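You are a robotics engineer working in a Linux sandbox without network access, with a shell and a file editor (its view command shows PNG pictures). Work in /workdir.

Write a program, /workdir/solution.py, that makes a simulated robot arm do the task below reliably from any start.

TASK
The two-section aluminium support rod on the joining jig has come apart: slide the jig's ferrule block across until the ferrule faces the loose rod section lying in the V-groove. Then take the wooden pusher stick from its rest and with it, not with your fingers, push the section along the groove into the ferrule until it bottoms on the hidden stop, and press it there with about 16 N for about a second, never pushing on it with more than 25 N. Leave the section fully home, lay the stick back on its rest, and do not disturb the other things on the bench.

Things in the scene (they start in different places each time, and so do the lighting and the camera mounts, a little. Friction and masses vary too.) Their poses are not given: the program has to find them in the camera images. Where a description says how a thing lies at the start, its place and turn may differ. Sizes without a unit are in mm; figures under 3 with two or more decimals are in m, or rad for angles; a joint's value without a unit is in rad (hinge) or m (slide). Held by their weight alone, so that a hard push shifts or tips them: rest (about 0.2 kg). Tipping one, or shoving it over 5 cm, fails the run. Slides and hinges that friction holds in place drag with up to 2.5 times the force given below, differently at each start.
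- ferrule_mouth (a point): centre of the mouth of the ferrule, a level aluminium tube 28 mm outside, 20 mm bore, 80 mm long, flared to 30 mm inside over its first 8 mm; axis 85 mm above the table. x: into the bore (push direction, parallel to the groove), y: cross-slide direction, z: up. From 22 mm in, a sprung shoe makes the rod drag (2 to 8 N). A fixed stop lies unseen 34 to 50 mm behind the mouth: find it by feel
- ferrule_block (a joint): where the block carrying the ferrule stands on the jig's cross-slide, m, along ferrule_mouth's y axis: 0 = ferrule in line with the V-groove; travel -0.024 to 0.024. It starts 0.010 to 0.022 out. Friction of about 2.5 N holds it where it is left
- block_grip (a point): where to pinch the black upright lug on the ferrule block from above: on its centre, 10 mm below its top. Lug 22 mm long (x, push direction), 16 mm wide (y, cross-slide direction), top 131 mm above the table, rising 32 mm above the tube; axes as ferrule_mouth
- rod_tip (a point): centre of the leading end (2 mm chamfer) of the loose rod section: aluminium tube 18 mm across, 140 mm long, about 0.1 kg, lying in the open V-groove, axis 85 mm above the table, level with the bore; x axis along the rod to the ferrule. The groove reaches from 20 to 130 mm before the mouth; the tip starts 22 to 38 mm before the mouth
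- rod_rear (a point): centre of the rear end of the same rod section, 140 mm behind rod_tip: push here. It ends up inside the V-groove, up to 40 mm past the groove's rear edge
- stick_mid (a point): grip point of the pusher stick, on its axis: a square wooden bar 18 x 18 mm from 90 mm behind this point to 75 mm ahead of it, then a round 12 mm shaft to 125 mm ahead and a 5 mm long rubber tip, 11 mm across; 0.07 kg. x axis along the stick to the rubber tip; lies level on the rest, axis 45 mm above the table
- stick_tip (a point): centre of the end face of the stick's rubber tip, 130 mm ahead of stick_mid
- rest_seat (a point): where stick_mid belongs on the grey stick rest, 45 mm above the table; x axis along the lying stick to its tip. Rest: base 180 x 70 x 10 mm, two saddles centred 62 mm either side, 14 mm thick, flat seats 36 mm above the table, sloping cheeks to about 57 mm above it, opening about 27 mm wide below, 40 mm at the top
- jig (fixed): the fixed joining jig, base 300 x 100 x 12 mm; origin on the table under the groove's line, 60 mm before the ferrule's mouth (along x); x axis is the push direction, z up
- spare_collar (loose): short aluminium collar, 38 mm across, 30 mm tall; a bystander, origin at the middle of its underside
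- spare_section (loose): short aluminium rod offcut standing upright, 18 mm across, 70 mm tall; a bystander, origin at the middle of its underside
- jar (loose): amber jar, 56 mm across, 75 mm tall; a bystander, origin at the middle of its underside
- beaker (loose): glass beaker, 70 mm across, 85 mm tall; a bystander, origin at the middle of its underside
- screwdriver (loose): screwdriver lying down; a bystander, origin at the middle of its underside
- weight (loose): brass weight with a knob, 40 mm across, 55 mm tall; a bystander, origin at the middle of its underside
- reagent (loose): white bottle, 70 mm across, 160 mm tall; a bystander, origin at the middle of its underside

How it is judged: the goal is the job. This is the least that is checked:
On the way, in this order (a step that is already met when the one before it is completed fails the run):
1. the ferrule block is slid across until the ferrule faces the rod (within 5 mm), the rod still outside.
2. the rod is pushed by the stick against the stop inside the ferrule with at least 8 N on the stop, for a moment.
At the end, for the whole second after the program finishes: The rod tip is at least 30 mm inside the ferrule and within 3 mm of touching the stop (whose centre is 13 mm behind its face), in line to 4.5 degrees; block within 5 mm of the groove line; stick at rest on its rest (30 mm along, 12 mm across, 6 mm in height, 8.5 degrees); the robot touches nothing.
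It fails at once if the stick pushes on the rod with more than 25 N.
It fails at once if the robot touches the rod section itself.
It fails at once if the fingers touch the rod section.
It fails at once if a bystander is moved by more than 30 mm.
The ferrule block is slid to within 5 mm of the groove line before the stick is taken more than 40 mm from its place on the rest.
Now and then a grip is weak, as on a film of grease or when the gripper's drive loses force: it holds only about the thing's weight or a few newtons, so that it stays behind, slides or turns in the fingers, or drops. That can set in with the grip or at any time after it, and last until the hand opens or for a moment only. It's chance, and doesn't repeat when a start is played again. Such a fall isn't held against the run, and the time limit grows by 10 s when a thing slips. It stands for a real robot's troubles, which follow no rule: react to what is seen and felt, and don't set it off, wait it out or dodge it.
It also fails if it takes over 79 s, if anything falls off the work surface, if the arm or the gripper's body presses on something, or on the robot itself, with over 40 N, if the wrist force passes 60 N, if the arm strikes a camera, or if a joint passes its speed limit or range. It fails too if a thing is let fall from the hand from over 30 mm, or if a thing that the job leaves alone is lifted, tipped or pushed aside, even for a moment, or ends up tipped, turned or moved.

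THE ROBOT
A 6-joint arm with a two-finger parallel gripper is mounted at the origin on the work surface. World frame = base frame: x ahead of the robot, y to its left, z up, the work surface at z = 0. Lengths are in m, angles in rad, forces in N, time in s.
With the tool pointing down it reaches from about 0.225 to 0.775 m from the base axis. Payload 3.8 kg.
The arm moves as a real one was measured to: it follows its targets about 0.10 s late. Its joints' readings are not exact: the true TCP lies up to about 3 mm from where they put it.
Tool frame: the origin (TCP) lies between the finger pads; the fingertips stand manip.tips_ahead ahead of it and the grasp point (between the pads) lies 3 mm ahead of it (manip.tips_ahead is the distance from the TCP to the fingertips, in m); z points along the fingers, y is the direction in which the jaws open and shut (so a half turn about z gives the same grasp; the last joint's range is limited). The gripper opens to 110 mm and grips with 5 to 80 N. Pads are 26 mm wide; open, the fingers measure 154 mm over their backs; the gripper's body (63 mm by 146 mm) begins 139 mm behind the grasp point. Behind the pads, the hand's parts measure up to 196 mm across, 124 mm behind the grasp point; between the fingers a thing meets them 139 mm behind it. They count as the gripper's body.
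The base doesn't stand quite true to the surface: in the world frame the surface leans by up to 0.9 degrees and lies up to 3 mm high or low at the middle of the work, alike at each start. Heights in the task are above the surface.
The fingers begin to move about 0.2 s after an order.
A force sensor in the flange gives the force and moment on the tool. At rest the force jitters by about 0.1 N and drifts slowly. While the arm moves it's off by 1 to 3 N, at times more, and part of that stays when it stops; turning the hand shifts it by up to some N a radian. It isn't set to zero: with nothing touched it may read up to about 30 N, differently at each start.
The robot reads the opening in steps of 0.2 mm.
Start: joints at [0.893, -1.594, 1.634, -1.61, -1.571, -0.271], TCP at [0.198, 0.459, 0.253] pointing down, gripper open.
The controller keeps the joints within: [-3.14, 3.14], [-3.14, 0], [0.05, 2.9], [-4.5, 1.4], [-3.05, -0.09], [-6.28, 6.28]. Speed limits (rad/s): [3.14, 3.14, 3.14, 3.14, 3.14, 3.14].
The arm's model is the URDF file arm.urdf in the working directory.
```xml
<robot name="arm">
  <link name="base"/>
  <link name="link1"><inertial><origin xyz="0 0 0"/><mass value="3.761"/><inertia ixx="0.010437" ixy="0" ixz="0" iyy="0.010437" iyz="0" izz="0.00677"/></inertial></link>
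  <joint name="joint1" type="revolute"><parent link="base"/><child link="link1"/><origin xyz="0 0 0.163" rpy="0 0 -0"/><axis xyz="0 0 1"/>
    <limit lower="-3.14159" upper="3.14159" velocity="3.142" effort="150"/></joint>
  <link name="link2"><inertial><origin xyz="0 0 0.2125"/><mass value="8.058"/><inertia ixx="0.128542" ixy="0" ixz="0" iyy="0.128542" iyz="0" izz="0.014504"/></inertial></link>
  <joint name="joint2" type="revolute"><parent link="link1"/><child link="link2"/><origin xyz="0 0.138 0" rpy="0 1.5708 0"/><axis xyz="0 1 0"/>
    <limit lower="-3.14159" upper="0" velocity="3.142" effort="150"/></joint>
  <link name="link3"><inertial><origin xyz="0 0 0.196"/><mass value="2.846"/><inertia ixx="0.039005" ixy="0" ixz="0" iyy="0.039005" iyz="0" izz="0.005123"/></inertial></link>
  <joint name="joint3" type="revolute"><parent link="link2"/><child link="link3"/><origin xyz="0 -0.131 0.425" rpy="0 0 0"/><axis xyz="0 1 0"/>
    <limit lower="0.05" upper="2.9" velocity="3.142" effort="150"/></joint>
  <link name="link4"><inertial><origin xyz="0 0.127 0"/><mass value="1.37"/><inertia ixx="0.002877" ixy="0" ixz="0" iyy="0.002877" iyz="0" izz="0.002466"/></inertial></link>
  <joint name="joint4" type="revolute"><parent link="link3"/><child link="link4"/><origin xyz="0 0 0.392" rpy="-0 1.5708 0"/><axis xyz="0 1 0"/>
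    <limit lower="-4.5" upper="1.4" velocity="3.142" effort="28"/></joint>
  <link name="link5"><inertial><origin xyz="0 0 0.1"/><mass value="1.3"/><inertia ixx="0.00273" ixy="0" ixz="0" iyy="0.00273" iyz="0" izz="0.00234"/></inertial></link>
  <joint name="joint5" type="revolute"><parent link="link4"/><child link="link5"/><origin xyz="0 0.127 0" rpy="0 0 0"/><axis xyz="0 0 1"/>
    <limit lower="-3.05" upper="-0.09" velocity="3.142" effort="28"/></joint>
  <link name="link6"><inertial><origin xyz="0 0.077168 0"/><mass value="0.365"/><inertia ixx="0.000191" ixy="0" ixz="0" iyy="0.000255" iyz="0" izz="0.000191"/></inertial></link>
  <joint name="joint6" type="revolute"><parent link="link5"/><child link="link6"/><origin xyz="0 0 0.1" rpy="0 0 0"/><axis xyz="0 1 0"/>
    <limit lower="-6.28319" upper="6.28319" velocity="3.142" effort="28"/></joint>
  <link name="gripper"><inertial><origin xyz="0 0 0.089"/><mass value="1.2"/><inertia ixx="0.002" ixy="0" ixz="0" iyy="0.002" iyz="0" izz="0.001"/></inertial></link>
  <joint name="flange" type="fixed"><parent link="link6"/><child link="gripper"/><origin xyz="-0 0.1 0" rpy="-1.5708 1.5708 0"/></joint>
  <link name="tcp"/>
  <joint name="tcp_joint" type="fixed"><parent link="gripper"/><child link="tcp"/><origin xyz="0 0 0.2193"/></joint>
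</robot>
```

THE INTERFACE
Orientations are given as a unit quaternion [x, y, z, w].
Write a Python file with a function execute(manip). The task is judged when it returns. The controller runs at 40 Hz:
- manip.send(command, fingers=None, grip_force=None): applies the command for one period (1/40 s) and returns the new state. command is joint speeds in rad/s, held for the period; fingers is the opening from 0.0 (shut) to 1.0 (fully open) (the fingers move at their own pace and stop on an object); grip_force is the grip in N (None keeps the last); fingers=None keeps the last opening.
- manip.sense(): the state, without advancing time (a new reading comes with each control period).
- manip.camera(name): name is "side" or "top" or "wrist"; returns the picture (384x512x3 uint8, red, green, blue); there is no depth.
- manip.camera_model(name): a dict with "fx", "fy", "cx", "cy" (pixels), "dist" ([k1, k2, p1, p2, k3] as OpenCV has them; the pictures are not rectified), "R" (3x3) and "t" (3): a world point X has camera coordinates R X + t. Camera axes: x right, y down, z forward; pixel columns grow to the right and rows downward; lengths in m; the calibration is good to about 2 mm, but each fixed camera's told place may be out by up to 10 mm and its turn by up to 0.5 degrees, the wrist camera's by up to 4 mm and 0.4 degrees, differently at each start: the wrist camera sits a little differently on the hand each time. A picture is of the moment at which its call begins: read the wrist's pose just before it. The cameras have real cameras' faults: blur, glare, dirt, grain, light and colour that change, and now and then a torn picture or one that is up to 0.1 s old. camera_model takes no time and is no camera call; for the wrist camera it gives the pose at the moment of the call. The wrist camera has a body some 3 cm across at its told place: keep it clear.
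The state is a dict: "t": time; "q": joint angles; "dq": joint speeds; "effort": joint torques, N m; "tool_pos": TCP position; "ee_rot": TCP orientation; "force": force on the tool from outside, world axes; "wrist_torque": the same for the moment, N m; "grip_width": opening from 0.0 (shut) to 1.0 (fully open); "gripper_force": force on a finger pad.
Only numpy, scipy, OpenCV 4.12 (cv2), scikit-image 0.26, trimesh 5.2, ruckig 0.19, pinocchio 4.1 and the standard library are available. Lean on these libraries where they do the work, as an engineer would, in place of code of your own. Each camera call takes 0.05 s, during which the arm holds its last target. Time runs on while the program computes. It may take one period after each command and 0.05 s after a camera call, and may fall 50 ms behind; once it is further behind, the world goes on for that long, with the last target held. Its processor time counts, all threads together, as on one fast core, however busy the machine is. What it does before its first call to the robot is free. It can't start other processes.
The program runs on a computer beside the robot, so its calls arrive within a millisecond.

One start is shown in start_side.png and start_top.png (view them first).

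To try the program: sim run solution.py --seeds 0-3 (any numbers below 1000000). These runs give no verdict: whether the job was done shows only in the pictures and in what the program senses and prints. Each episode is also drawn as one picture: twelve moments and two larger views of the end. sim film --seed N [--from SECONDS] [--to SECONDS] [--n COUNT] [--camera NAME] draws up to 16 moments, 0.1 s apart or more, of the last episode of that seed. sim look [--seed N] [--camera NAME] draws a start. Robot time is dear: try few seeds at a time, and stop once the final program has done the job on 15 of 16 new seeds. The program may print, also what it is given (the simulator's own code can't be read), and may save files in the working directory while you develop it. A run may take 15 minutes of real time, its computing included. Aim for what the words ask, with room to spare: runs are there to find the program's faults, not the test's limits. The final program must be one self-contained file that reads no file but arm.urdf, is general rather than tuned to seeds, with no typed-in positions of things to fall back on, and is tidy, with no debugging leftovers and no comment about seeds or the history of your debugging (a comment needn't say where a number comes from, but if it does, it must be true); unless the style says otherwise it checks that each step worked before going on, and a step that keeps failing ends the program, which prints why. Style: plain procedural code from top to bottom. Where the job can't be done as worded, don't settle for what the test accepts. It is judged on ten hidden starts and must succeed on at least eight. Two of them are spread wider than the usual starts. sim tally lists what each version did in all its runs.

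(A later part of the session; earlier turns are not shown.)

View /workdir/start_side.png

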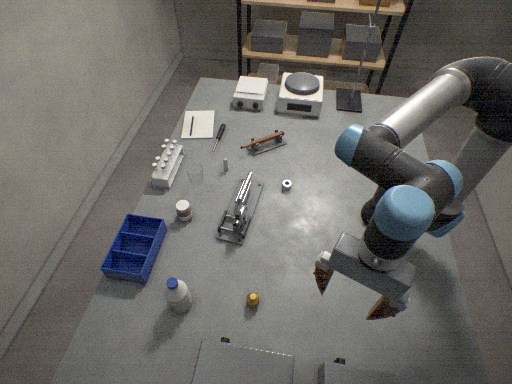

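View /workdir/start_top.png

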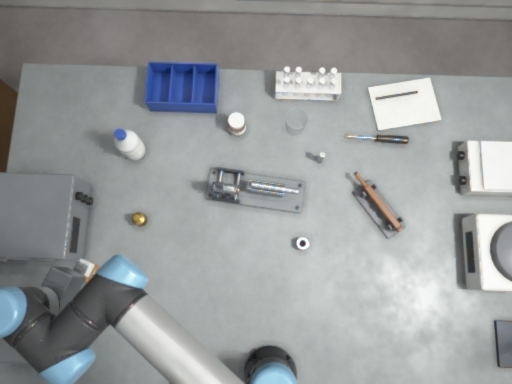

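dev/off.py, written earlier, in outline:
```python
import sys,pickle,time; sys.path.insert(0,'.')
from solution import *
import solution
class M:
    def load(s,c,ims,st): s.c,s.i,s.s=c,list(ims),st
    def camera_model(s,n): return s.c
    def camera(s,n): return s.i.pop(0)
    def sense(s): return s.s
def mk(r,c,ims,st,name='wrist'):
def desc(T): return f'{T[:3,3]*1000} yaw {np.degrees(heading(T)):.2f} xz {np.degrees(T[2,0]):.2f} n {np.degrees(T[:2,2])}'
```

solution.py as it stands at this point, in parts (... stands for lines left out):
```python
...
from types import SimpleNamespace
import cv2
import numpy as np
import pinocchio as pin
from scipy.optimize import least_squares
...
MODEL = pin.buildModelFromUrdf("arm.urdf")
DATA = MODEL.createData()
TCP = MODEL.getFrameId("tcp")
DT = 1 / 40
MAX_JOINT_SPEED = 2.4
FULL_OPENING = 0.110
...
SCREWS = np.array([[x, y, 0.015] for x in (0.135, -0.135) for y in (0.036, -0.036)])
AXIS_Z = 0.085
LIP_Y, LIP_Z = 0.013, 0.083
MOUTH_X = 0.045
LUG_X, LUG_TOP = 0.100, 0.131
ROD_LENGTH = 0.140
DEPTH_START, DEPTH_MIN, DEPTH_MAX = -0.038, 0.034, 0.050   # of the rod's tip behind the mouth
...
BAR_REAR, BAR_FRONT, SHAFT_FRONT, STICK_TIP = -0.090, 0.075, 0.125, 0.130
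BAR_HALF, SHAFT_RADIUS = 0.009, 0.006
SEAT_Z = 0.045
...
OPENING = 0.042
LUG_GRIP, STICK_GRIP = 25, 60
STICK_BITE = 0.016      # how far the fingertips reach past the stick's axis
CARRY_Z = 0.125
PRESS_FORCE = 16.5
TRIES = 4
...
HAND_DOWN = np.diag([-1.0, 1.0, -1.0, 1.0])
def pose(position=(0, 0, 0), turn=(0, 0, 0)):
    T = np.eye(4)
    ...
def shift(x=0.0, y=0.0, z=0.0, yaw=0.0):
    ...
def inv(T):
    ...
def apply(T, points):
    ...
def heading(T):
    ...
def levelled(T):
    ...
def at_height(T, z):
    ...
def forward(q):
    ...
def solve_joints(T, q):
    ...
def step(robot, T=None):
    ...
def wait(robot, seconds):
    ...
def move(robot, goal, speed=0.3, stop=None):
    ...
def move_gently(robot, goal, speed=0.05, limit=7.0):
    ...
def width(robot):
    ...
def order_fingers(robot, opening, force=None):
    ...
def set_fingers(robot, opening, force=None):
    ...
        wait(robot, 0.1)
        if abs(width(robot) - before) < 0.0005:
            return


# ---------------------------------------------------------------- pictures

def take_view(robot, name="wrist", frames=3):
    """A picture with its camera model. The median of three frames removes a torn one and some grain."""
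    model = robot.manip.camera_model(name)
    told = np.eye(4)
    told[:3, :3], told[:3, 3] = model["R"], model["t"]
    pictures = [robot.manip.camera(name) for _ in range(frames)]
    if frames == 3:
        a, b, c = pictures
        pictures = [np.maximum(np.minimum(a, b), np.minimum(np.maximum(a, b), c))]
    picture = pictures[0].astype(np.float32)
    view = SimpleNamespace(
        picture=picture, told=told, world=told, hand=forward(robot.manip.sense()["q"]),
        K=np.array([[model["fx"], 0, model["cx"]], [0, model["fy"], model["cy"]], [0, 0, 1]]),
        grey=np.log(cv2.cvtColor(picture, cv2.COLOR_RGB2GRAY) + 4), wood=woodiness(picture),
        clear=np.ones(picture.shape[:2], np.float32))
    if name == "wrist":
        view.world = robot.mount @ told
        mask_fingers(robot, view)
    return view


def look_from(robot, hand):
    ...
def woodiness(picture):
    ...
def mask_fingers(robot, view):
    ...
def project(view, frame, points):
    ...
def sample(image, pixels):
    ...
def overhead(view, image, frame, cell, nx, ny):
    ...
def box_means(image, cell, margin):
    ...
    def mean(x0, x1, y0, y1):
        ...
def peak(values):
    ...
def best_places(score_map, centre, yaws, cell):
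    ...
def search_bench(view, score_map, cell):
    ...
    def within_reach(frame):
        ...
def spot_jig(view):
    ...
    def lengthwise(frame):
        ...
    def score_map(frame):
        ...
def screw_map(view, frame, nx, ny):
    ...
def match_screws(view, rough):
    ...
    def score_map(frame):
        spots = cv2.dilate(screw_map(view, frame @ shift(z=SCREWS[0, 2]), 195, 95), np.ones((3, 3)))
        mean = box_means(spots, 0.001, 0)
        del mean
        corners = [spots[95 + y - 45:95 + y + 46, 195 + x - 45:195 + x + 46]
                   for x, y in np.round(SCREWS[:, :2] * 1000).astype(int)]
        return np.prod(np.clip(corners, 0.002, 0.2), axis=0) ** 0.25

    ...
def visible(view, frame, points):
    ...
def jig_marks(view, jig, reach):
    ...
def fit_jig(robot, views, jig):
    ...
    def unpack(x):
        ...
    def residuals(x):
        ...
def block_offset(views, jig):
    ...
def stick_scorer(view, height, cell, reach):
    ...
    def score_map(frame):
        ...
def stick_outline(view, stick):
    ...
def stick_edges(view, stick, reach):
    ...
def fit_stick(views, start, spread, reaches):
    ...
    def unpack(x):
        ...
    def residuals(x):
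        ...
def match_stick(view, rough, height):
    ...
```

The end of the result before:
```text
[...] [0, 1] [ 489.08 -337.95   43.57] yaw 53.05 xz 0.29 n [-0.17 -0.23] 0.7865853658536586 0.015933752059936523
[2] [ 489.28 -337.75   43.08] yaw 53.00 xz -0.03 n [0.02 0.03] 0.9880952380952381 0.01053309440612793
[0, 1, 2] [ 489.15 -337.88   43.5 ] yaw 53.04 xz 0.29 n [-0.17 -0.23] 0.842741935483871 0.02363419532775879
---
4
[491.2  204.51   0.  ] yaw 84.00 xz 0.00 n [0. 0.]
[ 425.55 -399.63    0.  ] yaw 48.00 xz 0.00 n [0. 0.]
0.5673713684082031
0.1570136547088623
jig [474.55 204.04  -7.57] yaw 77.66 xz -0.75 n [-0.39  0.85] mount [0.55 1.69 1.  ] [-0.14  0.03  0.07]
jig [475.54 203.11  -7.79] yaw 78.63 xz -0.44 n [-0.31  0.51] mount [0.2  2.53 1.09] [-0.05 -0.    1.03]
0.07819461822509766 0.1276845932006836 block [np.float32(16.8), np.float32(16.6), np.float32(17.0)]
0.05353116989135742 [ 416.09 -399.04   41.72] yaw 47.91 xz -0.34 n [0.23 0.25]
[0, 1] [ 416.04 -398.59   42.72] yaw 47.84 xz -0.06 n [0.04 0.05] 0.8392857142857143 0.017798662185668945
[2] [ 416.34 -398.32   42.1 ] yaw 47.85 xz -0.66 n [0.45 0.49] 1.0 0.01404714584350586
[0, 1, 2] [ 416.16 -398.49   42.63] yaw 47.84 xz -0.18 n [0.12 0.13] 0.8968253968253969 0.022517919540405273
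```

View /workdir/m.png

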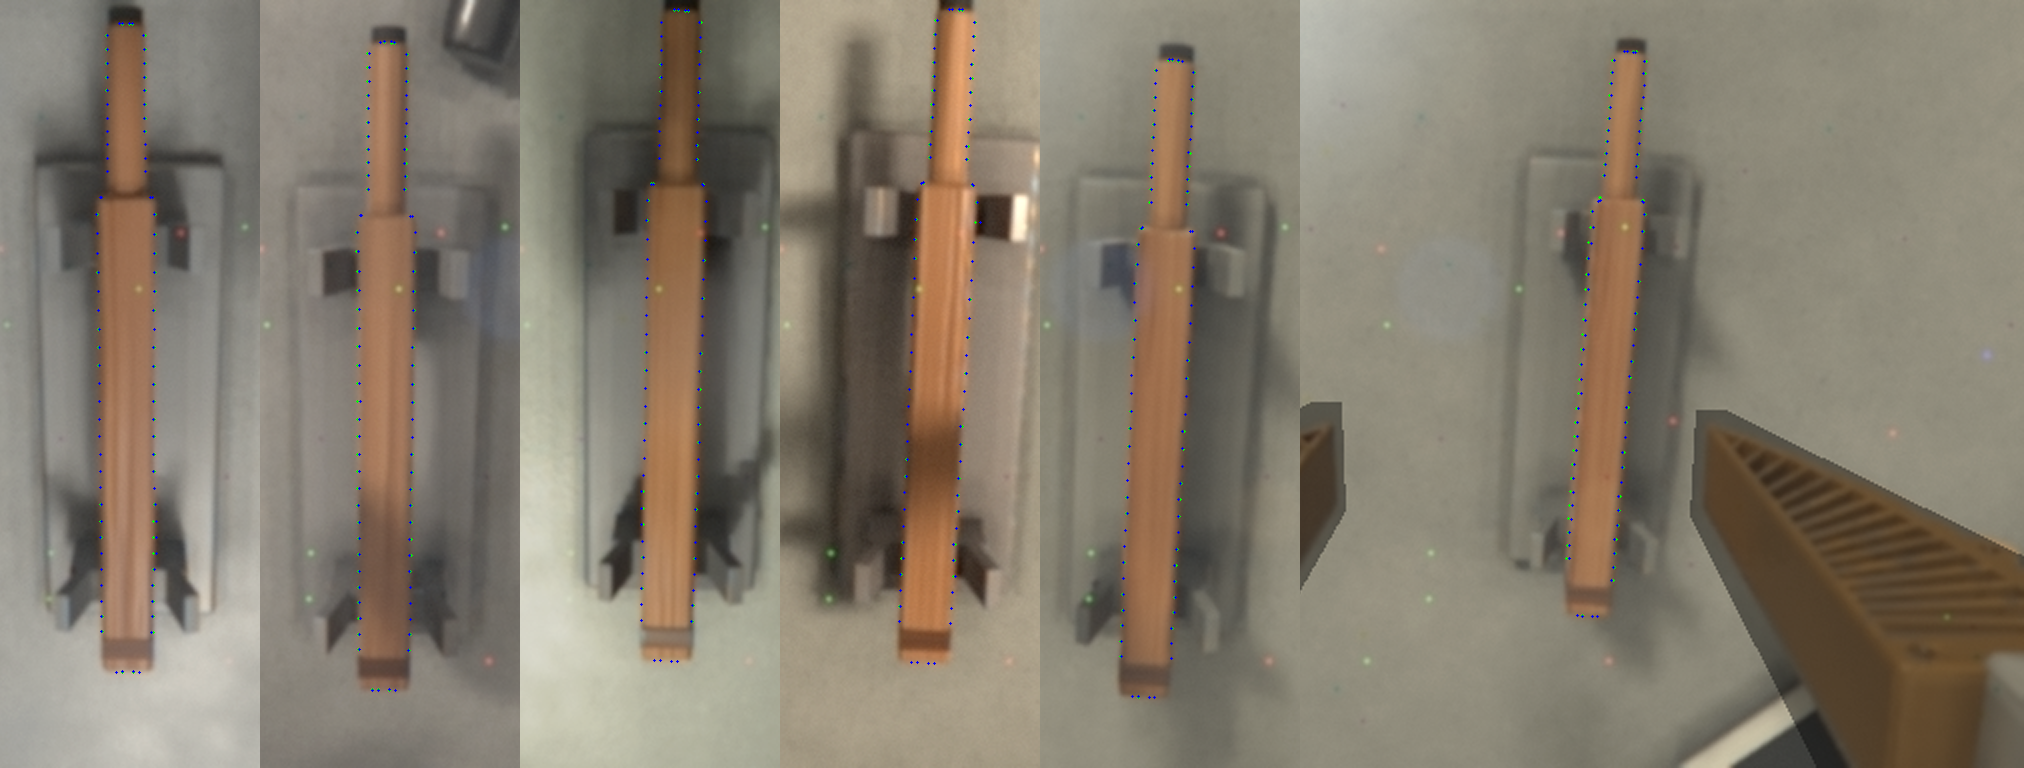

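```bash
cd /workdir; python3 - <<'E'
s=open('solution.py').read()
s=s.replace("""        mean = box_means(spots, 0.001, 0)
        del mean
""","")
s=s.replace('''    model = robot.manip.camera_model(name)
    told = np.eye(4)
    told[:3, :3], told[:3, 3] = model["R"], model["t"]
''','''    model = robot.manip.camera_model(name)
    hand = forward(robot.manip.sense()["q"])
    told = robot.eye @ inv(hand) if name == "wrist" else extrinsics(model)
''').replace('hand=forward(robot.manip.sense()["q"]),\n','hand=hand,\n')
s=s.replace('''def take_view(''','''def extrinsics(model):
    T = np.eye(4)
    T[:3, :3], T[:3, 3] = model["R"], model["t"]
    return T


def take_view(''')
s+='''

def locate_stick(robot, rough, height):
    """Look at the stick from above; returns its pose, or None if it is not near `rough`."""
    above = at_height(levelled(rough), max(height + 0.085, forward(robot.q)[2, 3] - 0.04))
    first = look_from(robot, above @ shift(0.005) @ HAND_DOWN)
    stick = match_stick(first, rough, height)
    if stick is None:
        return None
    second = look_from(robot, levelled(stick) @ shift(0, 0, 0.055) @ HAND_DOWN)
    stick, share = fit_stick([first, second], stick, np.array([0.01, 0.01, 0.01, 0.1, 0.05]), (8, 3, 3))
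    return stick if share > 0.6 else None


def search_stick(robot, top):
    """Find the stick wherever it lies on the bench, starting from a picture of the top camera."""
    for rough in search_bench(top, stick_scorer(top, SEAT_Z, 0.004, 135), 0.004)[:2]:
        move(robot, at_height(forward(robot.q), max(forward(robot.q)[2, 3], 0.17)))
        stick = locate_stick(robot, rough, SEAT_Z)
        if stick is not None:
            return stick
    raise RuntimeError("the stick cannot be found")


def stick_in_hand(robot, frames):
    """The stick's pose in the hand as the wrist camera sees it now, or None."""
    view = take_view(robot, frames=frames)
    stick, share = fit_stick([view], view.hand @ robot.grip, np.array([0.01, 0.003, 0.004, 0.04, 0.02]), (10, 3))
    print("  in hand", round(robot.state["t"], 2), round(share, 2), (inv(view.hand @ robot.grip) @ stick)[:3, 3].round(4) * 1000, np.degrees(pin.log3((inv(view.hand @ robot.grip) @ stick)[:3, :3])).round(2), width(robot), robot.state["gripper_force"])
    return inv(view.hand) @ stick if share > 0.6 else None


# ---------------------------------------------------------------- the job

def locate_jig(robot, top):
    """Find the jig and calibrate the wrist camera on it; returns its pose and the views used."""
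    for rough in spot_jig(top)[:3]:
        views = [look_from(robot, rough @ shift(0.06, 0, 0.25) @ HAND_DOWN)]
        jig = match_screws(views[0], rough)
        if jig is not None:
            views.append(look_from(robot, jig @ shift(0.06, 0.01, 0.23, yaw=-np.pi / 2) @ HAND_DOWN))
            views.append(look_from(robot, jig @ shift(0.035, 0, 0.18) @ HAND_DOWN))
            return fit_jig(robot, views, jig), views
    raise RuntimeError("the jig cannot be found")


def align_block(robot, jig, offset):
    """Pinch the lug and slide the ferrule block onto the groove's line."""
    def at_lug(y, lift=0.0):
        return jig @ shift(LUG_X, y, LUG_TOP - 0.003 + lift) @ HAND_DOWN

    for _ in range(TRIES):
        order_fingers(robot, OPENING)
        move(robot, at_lug(offset, 0.035))
        if move_gently(robot, at_lug(offset)):
            set_fingers(robot, 0, LUG_GRIP)
            if width(robot) > 0.008:
                move_gently(robot, at_lug(0), speed=0.025, limit=15)
                wait(robot, 0.15)
            set_fingers(robot, OPENING)
        move(robot, shift(z=0.035) @ forward(robot.q))
        offset = block_offset([look_from(robot, jig @ shift(0.03, 0, 0.18) @ HAND_DOWN)], jig)
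        print(f"ferrule block {offset * 1000:.1f} mm from the groove's line")
        if abs(offset) < 0.0015:
            return
    raise RuntimeError("the ferrule block will not line up")


def execute(manip):
    state = manip.sense()
    robot = SimpleNamespace(manip=manip, state=state, q=np.array(state["q"]), mount=np.eye(4), grip=None,
                            eye=extrinsics(manip.camera_model("wrist")) @ forward(state["q"]))
    top = take_view(robot, "top")
    jig, views = locate_jig(robot, top)
    align_block(robot, jig, block_offset(views, jig))
    order_fingers(robot, 0.08)
    views.append(look_from(robot, jig @ shift(-0.17, 0, 0.18) @ HAND_DOWN))
    jig = fit_jig(robot, views, jig)
    seat = search_stick(robot, top)
    print(robot.state["t"], jig, seat, robot.mount)
    order_fingers(robot, OPENING)
    hand = seat @ shift(0, 0, manip.tips_ahead - STICK_BITE) @ HAND_DOWN
    print(move_gently(robot, hand))
    set_fingers(robot, 0, STICK_GRIP)
    robot.grip = inv(hand) @ seat
    stick_in_hand(robot, 3)
    move(robot, at_height(hand, CARRY_Z))
    stick_in_hand(robot, 3)
    at = lambda d: jig @ shift(MOUTH_X + d - ROD_LENGTH - STICK_TIP, 0, AXIS_Z + 0.001) @ inv(robot.grip)
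    d = DEPTH_START - 0.012
    move(robot, at_height(at(d), CARRY_Z))
    stick_in_hand(robot, 3)
    move(robot, at(d))
    zero = wait(robot, 0.3)
    stick_in_hand(robot, 3)
    n = 0
    while d < 0.056 and n < 1200:
        f = -(robot.state["force"] - zero) @ jig[:3, :3]
        d += DT * min(0.015 if d < 0.026 else 0.003, 0.002 * (14 - f[0]))
        step(robot, at(d))
        n += 1
        LOG.append((robot.state["t"], d, (inv(at(0)) @ forward(robot.state["q"]))[0, 3] * -1, *f))
        if n % 40 == 0:
            stick_in_hand(robot, 1)
        if f[0] > 13 and d > 0.026:
            break
    for _ in range(40):
        step(robot)
        LOG.append((robot.state["t"], d, (inv(at(0)) @ forward(robot.state["q"]))[0, 3] * -1, *(-(robot.state["force"] - zero) @ jig[:3, :3])))
    stick_in_hand(robot, 3)
    for _ in range(60):
        d -= 0.003 * DT
        step(robot, at(d))
        LOG.append((robot.state["t"], d, (inv(at(0)) @ forward(robot.state["q"]))[0, 3] * -1, *(-(robot.state["force"] - zero) @ jig[:3, :3])))
    move(robot, at(-0.02))
    move(robot, at_height(at(-0.02), CARRY_Z))
    move(robot, at_height(hand, CARRY_Z))
    stick_in_hand(robot, 3)
    print(move_gently(robot, hand))
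    set_fingers(robot, OPENING)
    move(robot, shift(z=0.06) @ hand)
'''
open('solution.py','w').write(s)
E
cat > dev/wrap.py <<'E'

import pickle, os
LOG=[]
_execute=execute
class Rec:
    def __init__(s,m): s.m=m; s.tips_ahead=m.tips_ahead; s.states=[]; s.pics=[]; s.hook=None
    def send(s,*a,**k):
        if s.hook: k=s.hook(s,k)
        r=s.m.send(*a,**k); s.states.append(r); return r
    def sense(s): return s.m.sense()
    def camera_model(s,n): return s.m.camera_model(n)
    def camera(s,n):
        st=s.m.sense(); c=s.m.camera_model(n); p=s.m.camera(n); s.pics.append((n,st,c,p)); return p
HOOK=None
def execute(m):
    np.set_printoptions(precision=4,suppress=True,linewidth=200)
    r=Rec(m); r.hook=HOOK
    try: _execute(r)
    finally:
        n=len([f for f in os.listdir('data') if f.startswith('run_')]); print('record',n)
        pickle.dump((r.states,r.pics,LOG),open(f'data/run_{n}.pkl','wb'))
E
cat solution.py dev/wrap.py > dev/t.py; sim run dev/t.py --seeds 1
```

```text
seed 1: ran (38.82 s, 0.34 s of it while the program computed)
  peaks (forces smoothed over 0.04 s; joint_speed as a share of its limit): {'wrist_N': 13.61, 'joint_speed': 0.69}
  printed:
    ferrule block -0.3 mm from the groove's line
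    14.1917 [[-0.2127 -0.9771 -0.0084  0.555 ]
     [ 0.9771 -0.2128  0.0054  0.1458]
     [-0.007  -0.0071  0.9999 -0.0056]
     [ 0.      0.      0.      1.    ]] [[ 0.5963 -0.8028 -0.0012  0.4663]
     [ 0.8027  0.5963 -0.0016 -0.2038]
     [ 0.002   0.      1.      0.0422]
     [ 0.      0.      0.      1.    ]] [[ 0.9999 -0.0148 -0.0031 -0.003 ]
     [ 0.0148  0.9999  0.0055 -0.001 ]
     [ 0.003  -0.0056  1.      0.0006]
     [ 0.      0.      0.      1.    ]]
    True
      in hand 15.99 1.0 [-0.2 -0.6 -6.4] [0.   1.11 0.7 ] 0.015560271493212667 59.98935401212975
      in hand 16.72 1.0 [ 0.1 -0.5 -8.1] [ 0.   -0.55  0.63] 0.015560271493212667 59.989400468855365
      in hand 17.72 1.0 [-0.1 -0.4 -6.5] [0.   1.51 0.57] 0.015560271493212667 59.98927833406924
      in hand 18.57 1.0 [-0.1 -0.5 -6.6] [0.   1.76 0.66] 0.015560271493212667 59.9894527079482
      in hand 19.72 1.0 [ 0.1 -0.4 -7.7] [0.   0.32 0.58] 0.015560271493212667 59.98935685301376
      in hand 20.77 1.0 [-0.1 -0.3 -8.4] [-0.    0.78  0.58] 0.015560271493212667 59.989367395889985
      in hand 21.82 1.0 [ 0.2 -0.3 -8.8] [0.   1.07 0.6 ] 0.015560271493212667 59.98931064659928
      in hand 22.87 1.0 [-0.2 -0.5 -6.5] [0.   2.09 0.66] 0.015560271493212667 59.98938152724804
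      in hand 23.92 1.0 [-0.3 -0.5 -6.2] [0.   2.86 0.71] 0.015560271493212667 59.98937882564633
      in hand 24.97 1.0 [-0.3 -0.5 -6.4] [-0.    2.97  0.77] 0.015560271493212667 59.989401400789575
      in hand 26.02 1.0 [-0.4 -0.6 -4.6] [-0.    4.35  0.81] 0.015560271493212667 59.98937355199814
      in hand 27.07 1.0 [-0.2 -0.5 -5.7] [-0.    3.44  0.79] 0.015560271493212667 59.989405089972934
      in hand 28.12 1.0 [-0.4 -0.6 -3.7] [-0.    5.64  0.89] 0.015560271493212667 59.98946216738432
      in hand 29.17 1.0 [-0.4 -0.6 -4.5] [0.   5.09 0.84] 0.015560271493212667 59.989214852475925
      in hand 31.19 1.0 [-0.4 -0.5 -6.1] [0.   4.15 0.83] 0.015560271493212667 59.99011456401831
      in hand 34.59 1.0 [ 0.  -0.5 -7. ] [-0.    0.06  0.65] 0.015560271493212667 59.9894183566505
    True
    record 0
seed 1 drawn, picture: /workdir/pics/film_8_1.png
1 run
```

```bash
cd /workdir; cat > dev/show.py <<'E'
import sys,pickle,cv2,numpy as np
st,pics,LOG=pickle.load(open(f'data/run_{sys.argv[1]}.pkl','rb'))
ims=[]
for t in map(float,sys.argv[2:]):
    n,s,c,p=min(pics,key=lambda p:abs(p[1]['t']-t)); im=np.clip(p[...,::-1]*(120/p.mean()),0,255).astype('u1').copy(); cv2.putText(im,f"{s['t']:.1f}",(5,20),0,.6,(0,255,0)); ims.append(im)
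ims+=[ims[0]*0]*(-len(ims)%3)
cv2.imwrite('m.png',np.vstack([np.hstack(ims[i:i+3]) for i in range(0,len(ims),3)]))
E
python3 dev/show.py 0 10 16 16.7 17.7 18.5 22.8 26 28 31; python3 -c "
import pickle,numpy as np
np.set_printoptions(precision=2,suppress=True,threshold=99999)
st,p,L=pickle.load(open('data/run_0.pkl','rb')); L=np.array(L); L[:,1:3]*=1000; print(L[:-130:8]); print(L[-130::2])"
```

View /workdir/m.png

View /workdir/pics/film_8_1.png

```text
[[ 18.74 -49.62 -49.97  -0.02  -0.08  -0.09]
 [ 18.94 -46.62 -47.96   0.71   0.15   0.17]
 [ 19.14 -43.62 -44.96   0.67   0.05   0.81]
 [ 19.34 -40.62 -41.97   0.71   0.74   0.73]
 [ 19.54 -37.62 -38.96   0.81   0.28   0.62]
 [ 19.79 -34.62 -35.36   0.51  -0.23   0.6 ]
 [ 19.99 -31.62 -32.96   0.5    0.44   0.58]
 [ 20.19 -28.62 -29.96   0.38   0.28   0.77]
 [ 20.39 -25.62 -26.96   0.62   0.33   0.84]
 [ 20.59 -22.62 -23.99   1.     0.43   0.6 ]
 [ 20.84 -19.62 -20.41   1.24  -0.     0.41]
 [ 21.04 -16.62 -18.01   1.14   0.37   0.58]
 [ 21.24 -13.62 -15.01   1.17   0.38   0.74]
 [ 21.44 -10.62 -12.01   0.79   0.27   0.32]
 [ 21.64  -7.62  -9.01   0.92  -0.06   0.59]
 [ 21.89  -4.62  -5.41   0.67   0.58   0.33]
 [ 22.09  -1.62  -3.     1.02   0.75   0.65]
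 [ 22.29   1.38  -0.01   1.14   0.59   0.7 ]
 [ 22.49   4.38   2.99   0.96   0.1    0.42]
 [ 22.69   7.38   5.99   1.     0.14   0.59]
 [ 22.94  10.38   9.6    0.85   0.56   0.52]
 [ 23.14  13.38  12.     0.83   0.1    0.76]
 [ 23.34  16.38  14.99   1.05   0.02   0.6 ]
 [ 23.54  19.38  17.99   0.92   0.46   0.86]
 [ 23.74  22.38  21.     1.1    0.03   0.85]
 [ 23.99  25.38  24.49   1.47   0.17   0.81]
 [ 24.19  26.58  26.01   2.07   0.07  -0.21]
 [ 24.39  27.18  26.64   2.3    0.33  -0.1 ]
 [ 24.59  27.78  27.23   2.44   0.15  -0.08]
 [ 24.79  28.38  27.74   3.18   0.46  -0.15]
 [ 25.04  28.98  28.68   1.64   0.55   0.56]
 [ 25.24  29.57  29.16   1.38   0.63   0.25]
 [ 25.44  30.17  29.77   1.45   0.2    0.35]
 [ 25.64  30.77  30.37   1.47   0.56   0.62]
 [ 25.84  31.37  30.96   1.45   0.47   0.52]
 [ 26.09  31.97  31.69   1.6    0.55   0.69]
 [ 26.29  32.57  32.17   1.8    0.59   0.73]
 [ 26.49  33.17  32.77   1.62   0.39   0.98]
 [ 26.69  33.77  33.38   1.89   0.4    0.53]
 [ 26.89  34.37  33.97   1.99   0.39   0.56]
 [ 27.14  34.97  34.7    1.81   0.38   0.6 ]
 [ 27.34  35.57  35.18   1.87   0.4    0.86]
 [ 27.54  36.17  35.77   1.81   0.24   0.87]
 [ 27.74  36.77  36.38   1.53   0.33   0.85]
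 [ 27.94  37.37  36.98   1.41   0.25   0.95]
 [ 28.19  37.97  37.69   1.53   0.59   0.7 ]
 [ 28.39  38.57  38.18   1.91   0.74   1.04]
 [ 28.59  39.17  38.78   1.97   0.38   1.08]
 [ 28.79  39.77  39.38   1.75   0.65   1.03]
 [ 28.99  40.37  39.98   1.64   0.55   1.34]
 [ 29.24  40.97  40.7    1.17   0.78   1.13]
 [ 29.44  41.57  41.09   2.12   0.41   1.13]]
[[29.47 41.65 41.11  2.56  0.38  1.16]
 [29.52 41.8  41.16  3.34  0.44  1.09]
 [29.57 41.95 41.19  4.09  0.47  0.88]
 [29.62 42.1  41.24  4.88  0.52  0.95]
 [29.67 42.25 41.29  5.47  0.3   1.04]
 [29.72 42.4  41.33  6.15  0.34  1.08]
 [29.77 42.55 41.36  6.94  0.16  1.02]
 [29.82 42.7  41.41  7.66  0.2   0.98]
 [29.87 42.85 41.45  8.62  0.05  1.  ]
 [29.92 43.   41.49  9.33  0.19  0.85]
 [29.97 43.15 41.53  9.87  0.09  0.92]
 [30.02 43.3  41.57 10.54  0.08  1.01]
 [30.07 43.45 41.61 11.46  0.13  0.9 ]
 [30.12 43.6  41.65 12.09 -0.16  0.85]
 [30.17 43.73 41.69 12.82 -0.26  0.87]
 [30.22 43.77 41.72 13.63 -0.13  0.86]
 [30.27 43.77 41.74 13.93  0.02  0.88]
 [30.32 43.77 41.74 13.95 -0.22  0.81]
 [30.37 43.77 41.75 14.07 -0.06  0.87]
 [30.42 43.77 41.74 13.91 -0.05  1.03]
 [30.47 43.77 41.75 13.94  0.05  0.94]
 [30.52 43.77 41.76 14.02 -0.04  1.07]
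 [30.57 43.77 41.75 14.03 -0.13  0.98]
 [30.62 43.77 41.75 13.97 -0.05  0.86]
 [30.67 43.77 41.75 13.96  0.03  1.02]
 [30.72 43.77 41.76 13.84  0.18  0.92]
 [30.77 43.77 41.75 13.89 -0.11  1.18]
 [30.82 43.77 41.76 13.88 -0.05  1.02]
 [30.87 43.77 41.75 13.99 -0.14  0.97]
 [30.92 43.77 41.75 14.01  0.02  0.87]
 [30.97 43.77 41.75 13.86 -0.01  0.93]
 [31.02 43.77 41.76 13.8  -0.1   0.92]
 [31.07 43.77 41.76 13.77  0.02  0.84]
 [31.12 43.77 41.75 13.92 -0.12  0.98]
 [31.17 43.77 41.76 13.85 -0.04  0.96]
 [31.37 43.7  41.76 13.63  0.02  0.99]
 [31.42 43.55 41.71 13.57  0.12  0.88]
 [31.47 43.4  41.64 13.21 -0.16  1.01]
 [31.52 43.25 41.61 12.64 -0.05  0.71]
 [31.57 43.1  41.57 11.87 -0.15  1.03]
 [31.62 42.95 41.53 10.91 -0.12  1.07]
 [31.67 42.8  41.49 10.31 -0.15  1.15]
 [31.72 42.65 41.46  9.59 -0.17  1.08]
 [31.77 42.5  41.41  8.91  0.08  1.16]
 [31.82 42.35 41.38  7.97 -0.2   0.85]
 [31.87 42.2  41.34  7.15 -0.13  0.84]
 [31.92 42.05 41.3   6.37  0.07  1.12]
 [31.97 41.9  41.26  5.59  0.01  1.01]
 [32.02 41.75 41.23  4.81  0.08  1.1 ]
 [32.07 41.6  41.19  4.31  0.14  1.01]
 [32.12 41.45 41.14  3.56  0.09  1.28]
 [32.17 41.3  41.11  2.65  0.11  0.87]
 [32.22 41.15 41.06  2.22 -0.1   0.96]
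 [32.27 41.   41.02  1.56 -0.02  0.9 ]
 [32.32 40.85 40.96  1.03 -0.18  0.85]
 [32.37 40.7  40.91  0.32  0.17  0.87]
 [32.42 40.55 40.81  0.02  0.02  0.46]
 [32.47 40.4  40.68  0.08  0.04  0.34]
 [32.52 40.25 40.54  0.05 -0.1   0.47]
 [32.57 40.1  40.39  0.2   0.    0.55]
 [32.62 39.95 40.24  0.09 -0.22  0.62]
 [32.67 39.8  40.09  0.18  0.03  0.45]
 [32.72 39.65 39.94  0.05 -0.11  0.25]
 [32.77 39.5  39.79 -0.06 -0.25  0.34]
 [32.82 39.35 39.64 -0.14  0.22  0.51]]
```

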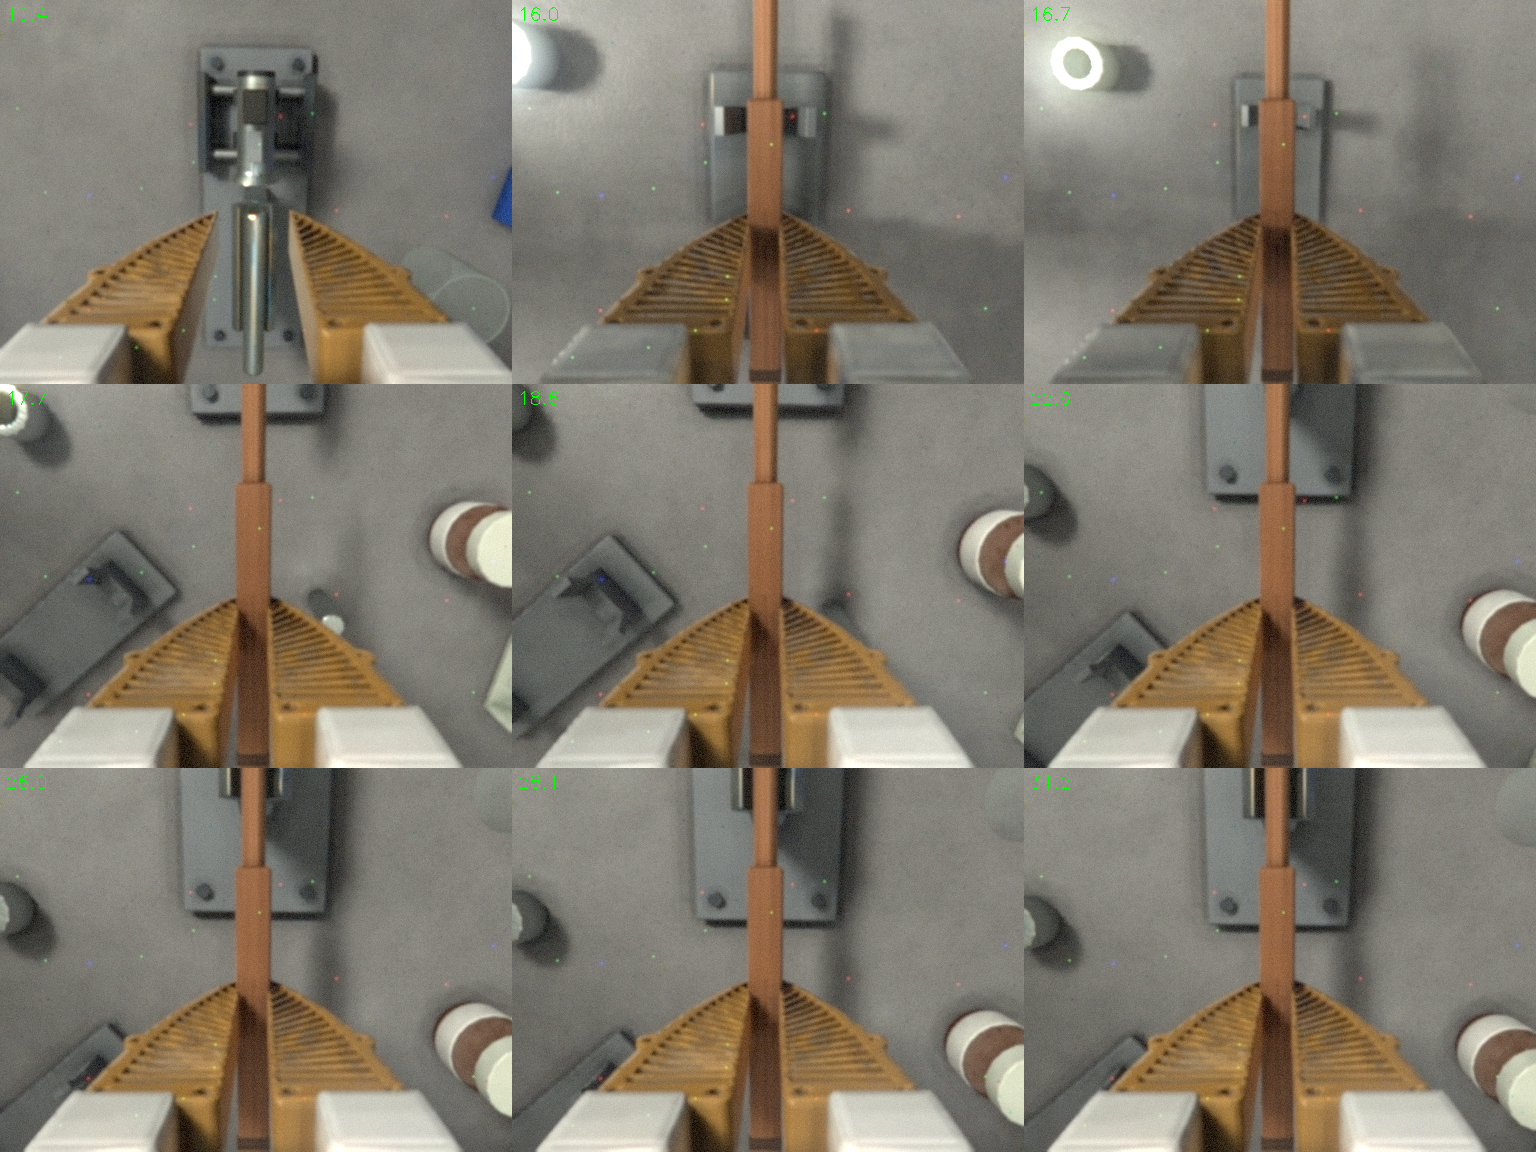

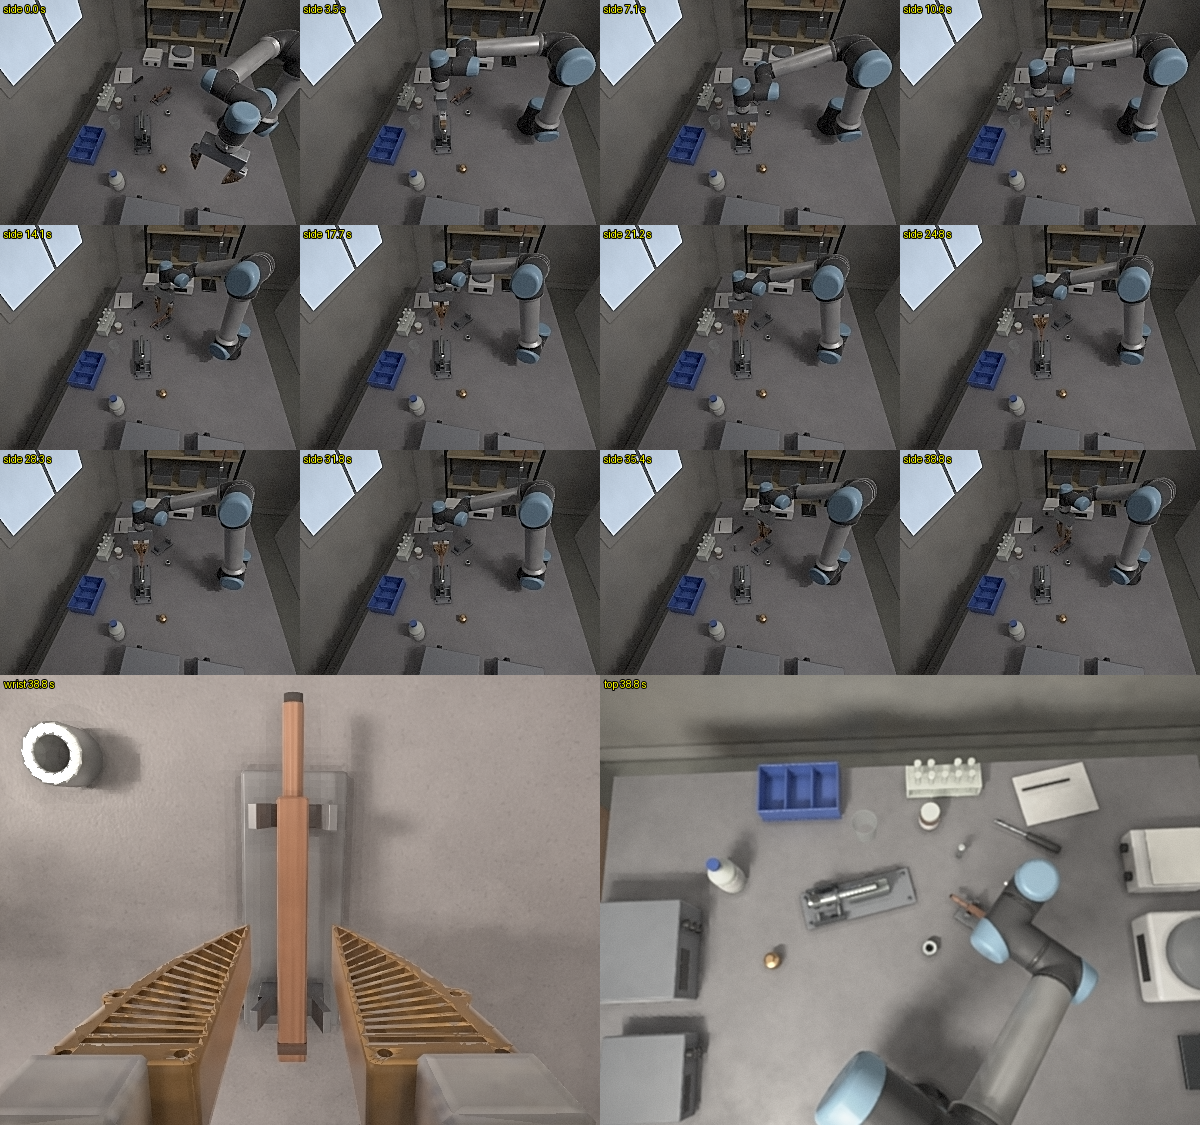

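```bash
cd /workdir; cat > dev/o2.py <<'E'
from off import *
def widths(v,S,img):
    out=[]
    for x0,x1,z in ((.02,.07,.009),(.085,.115,0)):
        b=overhead(v,img,S@shift((x0+x1)/2,0,z),.00025,int((x1-x0)/.0005),60).mean(1); g=np.gradient(b)
        out.append((peak(-g)-peak(g))*.25)
    return out
def chans(v):
    r=[]
    for gam in (1,1.5,2.2):
        p=(v.picture/255)**gam; w=np.median(p[:240:8,::8].reshape(-1,3),0); r.append((p@(np.array([1,-.5,-.5])/w)).astype('f4'))
    p=v.picture/np.median(v.picture[:240:8,::8].reshape(-1,3),0); r.append((p@np.array([1,-.5,-.5])/p.mean(2)).astype('f4'))
    return [cv2.GaussianBlur(a,(0,0),.8) for a in r]
for k in range(5):
    o,j,s,top,tims=pickle.load(open(f'data/p2_{k}.pkl','rb')); r=SimpleNamespace(manip=M(),mount=np.eye(4)); r.eye=extrinsics(o[0][0])@forward(o[0][2]['q'])
    W=[mk(r,*x) for x in o[4:]]; st=match_stick(W[0],shift(s[1],s[2],yaw=s[3]),.045); S,_=fit_stick(W,st,np.array([.01,.01,.01,.05,.05]),(6,3,3))
    print(k,np.array([widths(W[2],S,c) for c in chans(W[2])]).ravel())
    b=overhead(W[2],W[2].wood,S@shift(-.08,0,.009),.001,14,4).mean(0); print(b)
st,pics,L=pickle.load(open('data/run_0.pkl','rb'))
pics=[p for p in pics if 15.8<p[1]['t']<34.7]
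r.eye=extrinsics(pics[0][2])@forward(pics[0][1]['q']); r.mount=pose((-.003,-.001,.0006),(-.0056,-.003,.0148)); G=inv(shift(0,0,.006)@HAND_DOWN)@shift(0,-.0005,yaw=.011)
for n,s,c,p in pics[::2]:
    v=mk(r,c,[p],s); S=v.hand@G; print(round(s['t'],1),np.array([widths(v,S,c) for c in chans(v)]).ravel(),overhead(v,v.wood,S@shift(-.078,0,.009),.001,6,4).mean(0))
E
python3 dev/o2.py
```

```text
0 [17.55 11.32 17.09 11.21 16.17 10.64 18.16 11.87]
[-0.    0.01  0.04  0.07  0.13  0.18  0.23  0.26  0.27  0.26  0.24  0.22  0.2   0.19  0.19  0.2   0.22  0.25  0.27  0.28  0.29  0.29  0.29  0.29  0.29  0.29  0.29  0.29  0.29]
1 [16.93 11.66 16.59 10.29 16.27  9.51 17.41 11.54]
[0.   0.01 0.04 0.08 0.13 0.18 0.22 0.23 0.22 0.2  0.17 0.15 0.14 0.14 0.15 0.17 0.19 0.21 0.23 0.25 0.26 0.26 0.26 0.26 0.25 0.25 0.25 0.24 0.24]
2 [18.   11.85 17.28 11.66 16.57  9.03 19.43 11.83]
[0.   0.01 0.05 0.1  0.17 0.25 0.31 0.34 0.33 0.31 0.26 0.22 0.18 0.15 0.15 0.16 0.19 0.23 0.28 0.32 0.35 0.36 0.37 0.37 0.37 0.36 0.36 0.36 0.36]
3 [17.97 11.54 16.97 11.6  16.38  7.29 20.85 11.48]
[0.01 0.02 0.06 0.11 0.19 0.26 0.32 0.35 0.36 0.34 0.32 0.29 0.27 0.27 0.27 0.29 0.31 0.34 0.36 0.38 0.4  0.41 0.41 0.42 0.42 0.42 0.42 0.42 0.42]
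4 [17.8  11.46 17.32 11.01 17.04  9.96 18.66 11.63]
[-0.    0.01  0.03  0.07  0.12  0.17  0.21  0.22  0.21  0.19  0.17  0.14  0.12  0.12  0.12  0.14  0.16  0.19  0.22  0.25  0.28  0.29  0.3   0.31  0.31  0.31  0.31  0.32  0.32]
16.0 [17.58 11.39 17.14  8.35 16.7   8.13 17.45 11.14] [0.17 0.15 0.13 0.12 0.12 0.14 0.17 0.22 0.27 0.31 0.33 0.34 0.34]
16.1 [17.53 11.41 17.18  8.37 16.71  8.14 17.44 11.19] [0.17 0.15 0.13 0.12 0.13 0.15 0.18 0.23 0.27 0.31 0.33 0.34 0.34]
16.8 [17.48 11.52 17.22  8.34 16.73  8.18 17.27 11.21] [0.14 0.13 0.12 0.11 0.12 0.13 0.16 0.2  0.24 0.27 0.29 0.3  0.3 ]
17.7 [17.34 11.38 17.07 11.52 16.78  8.23 17.27 11.22] [0.19 0.17 0.16 0.15 0.15 0.16 0.19 0.23 0.28 0.32 0.34 0.35 0.34]
17.8 [17.42 11.4  17.13 11.78 16.92  8.14 17.28 11.18] [0.19 0.17 0.16 0.15 0.15 0.17 0.2  0.24 0.29 0.32 0.33 0.34 0.34]
18.6 [17.35 11.34 17.06 10.83 16.84  8.16 17.25 11.23] [0.17 0.15 0.14 0.13 0.13 0.15 0.18 0.22 0.27 0.3  0.31 0.32 0.32]
19.7 [17.41 11.45 17.12 11.72 16.91  8.31 17.28 11.19] [0.17 0.15 0.13 0.12 0.13 0.15 0.18 0.22 0.26 0.29 0.31 0.31 0.31]
21.8 [17.35 11.39 17.   11.84 16.89  8.21 17.28 11.16] [0.18 0.16 0.14 0.13 0.14 0.16 0.19 0.24 0.29 0.33 0.34 0.34 0.34]
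23.9 [17.45 11.31 17.11 10.83 16.81  8.21 17.3  11.47] [0.18 0.16 0.15 0.14 0.14 0.16 0.19 0.24 0.29 0.33 0.34 0.35 0.35]
26.0 [17.42 11.23 17.08 10.7  16.83  8.11 17.36 11.18] [0.18 0.17 0.15 0.15 0.15 0.17 0.2  0.25 0.29 0.33 0.35 0.35 0.35]
28.1 [17.48 11.05 17.06 10.71 16.73  8.02 17.38   nan] [0.17 0.16 0.15 0.14 0.15 0.17 0.21 0.26 0.3  0.34 0.36 0.36 0.36]
31.2 [17.43 11.   17.05 10.48 16.74  7.92 17.35 10.89] [0.16 0.16 0.15 0.15 0.15 0.17 0.21 0.25 0.3  0.33 0.35 0.36 0.36]
31.3 [17.39 11.04 17.05 10.7  16.79  7.99 17.32   nan] [0.16 0.15 0.14 0.14 0.15 0.17 0.21 0.26 0.31 0.34 0.36 0.36 0.36]
34.6 [17.51 11.44 17.3   8.31 16.7   8.21 17.23 11.09] [0.14 0.12 0.11 0.1  0.11 0.13 0.16 0.2  0.24 0.27 0.29 0.3  0.3 ]
/workdir/dev/o2.py:12: RuntimeWarning: invalid value encountered in divide
  p=v.picture/np.median(v.picture[:240:8,::8].reshape(-1,3),0); r.append((p@np.array([1,-.5,-.5])/p.mean(2)).astype('f4'))
```

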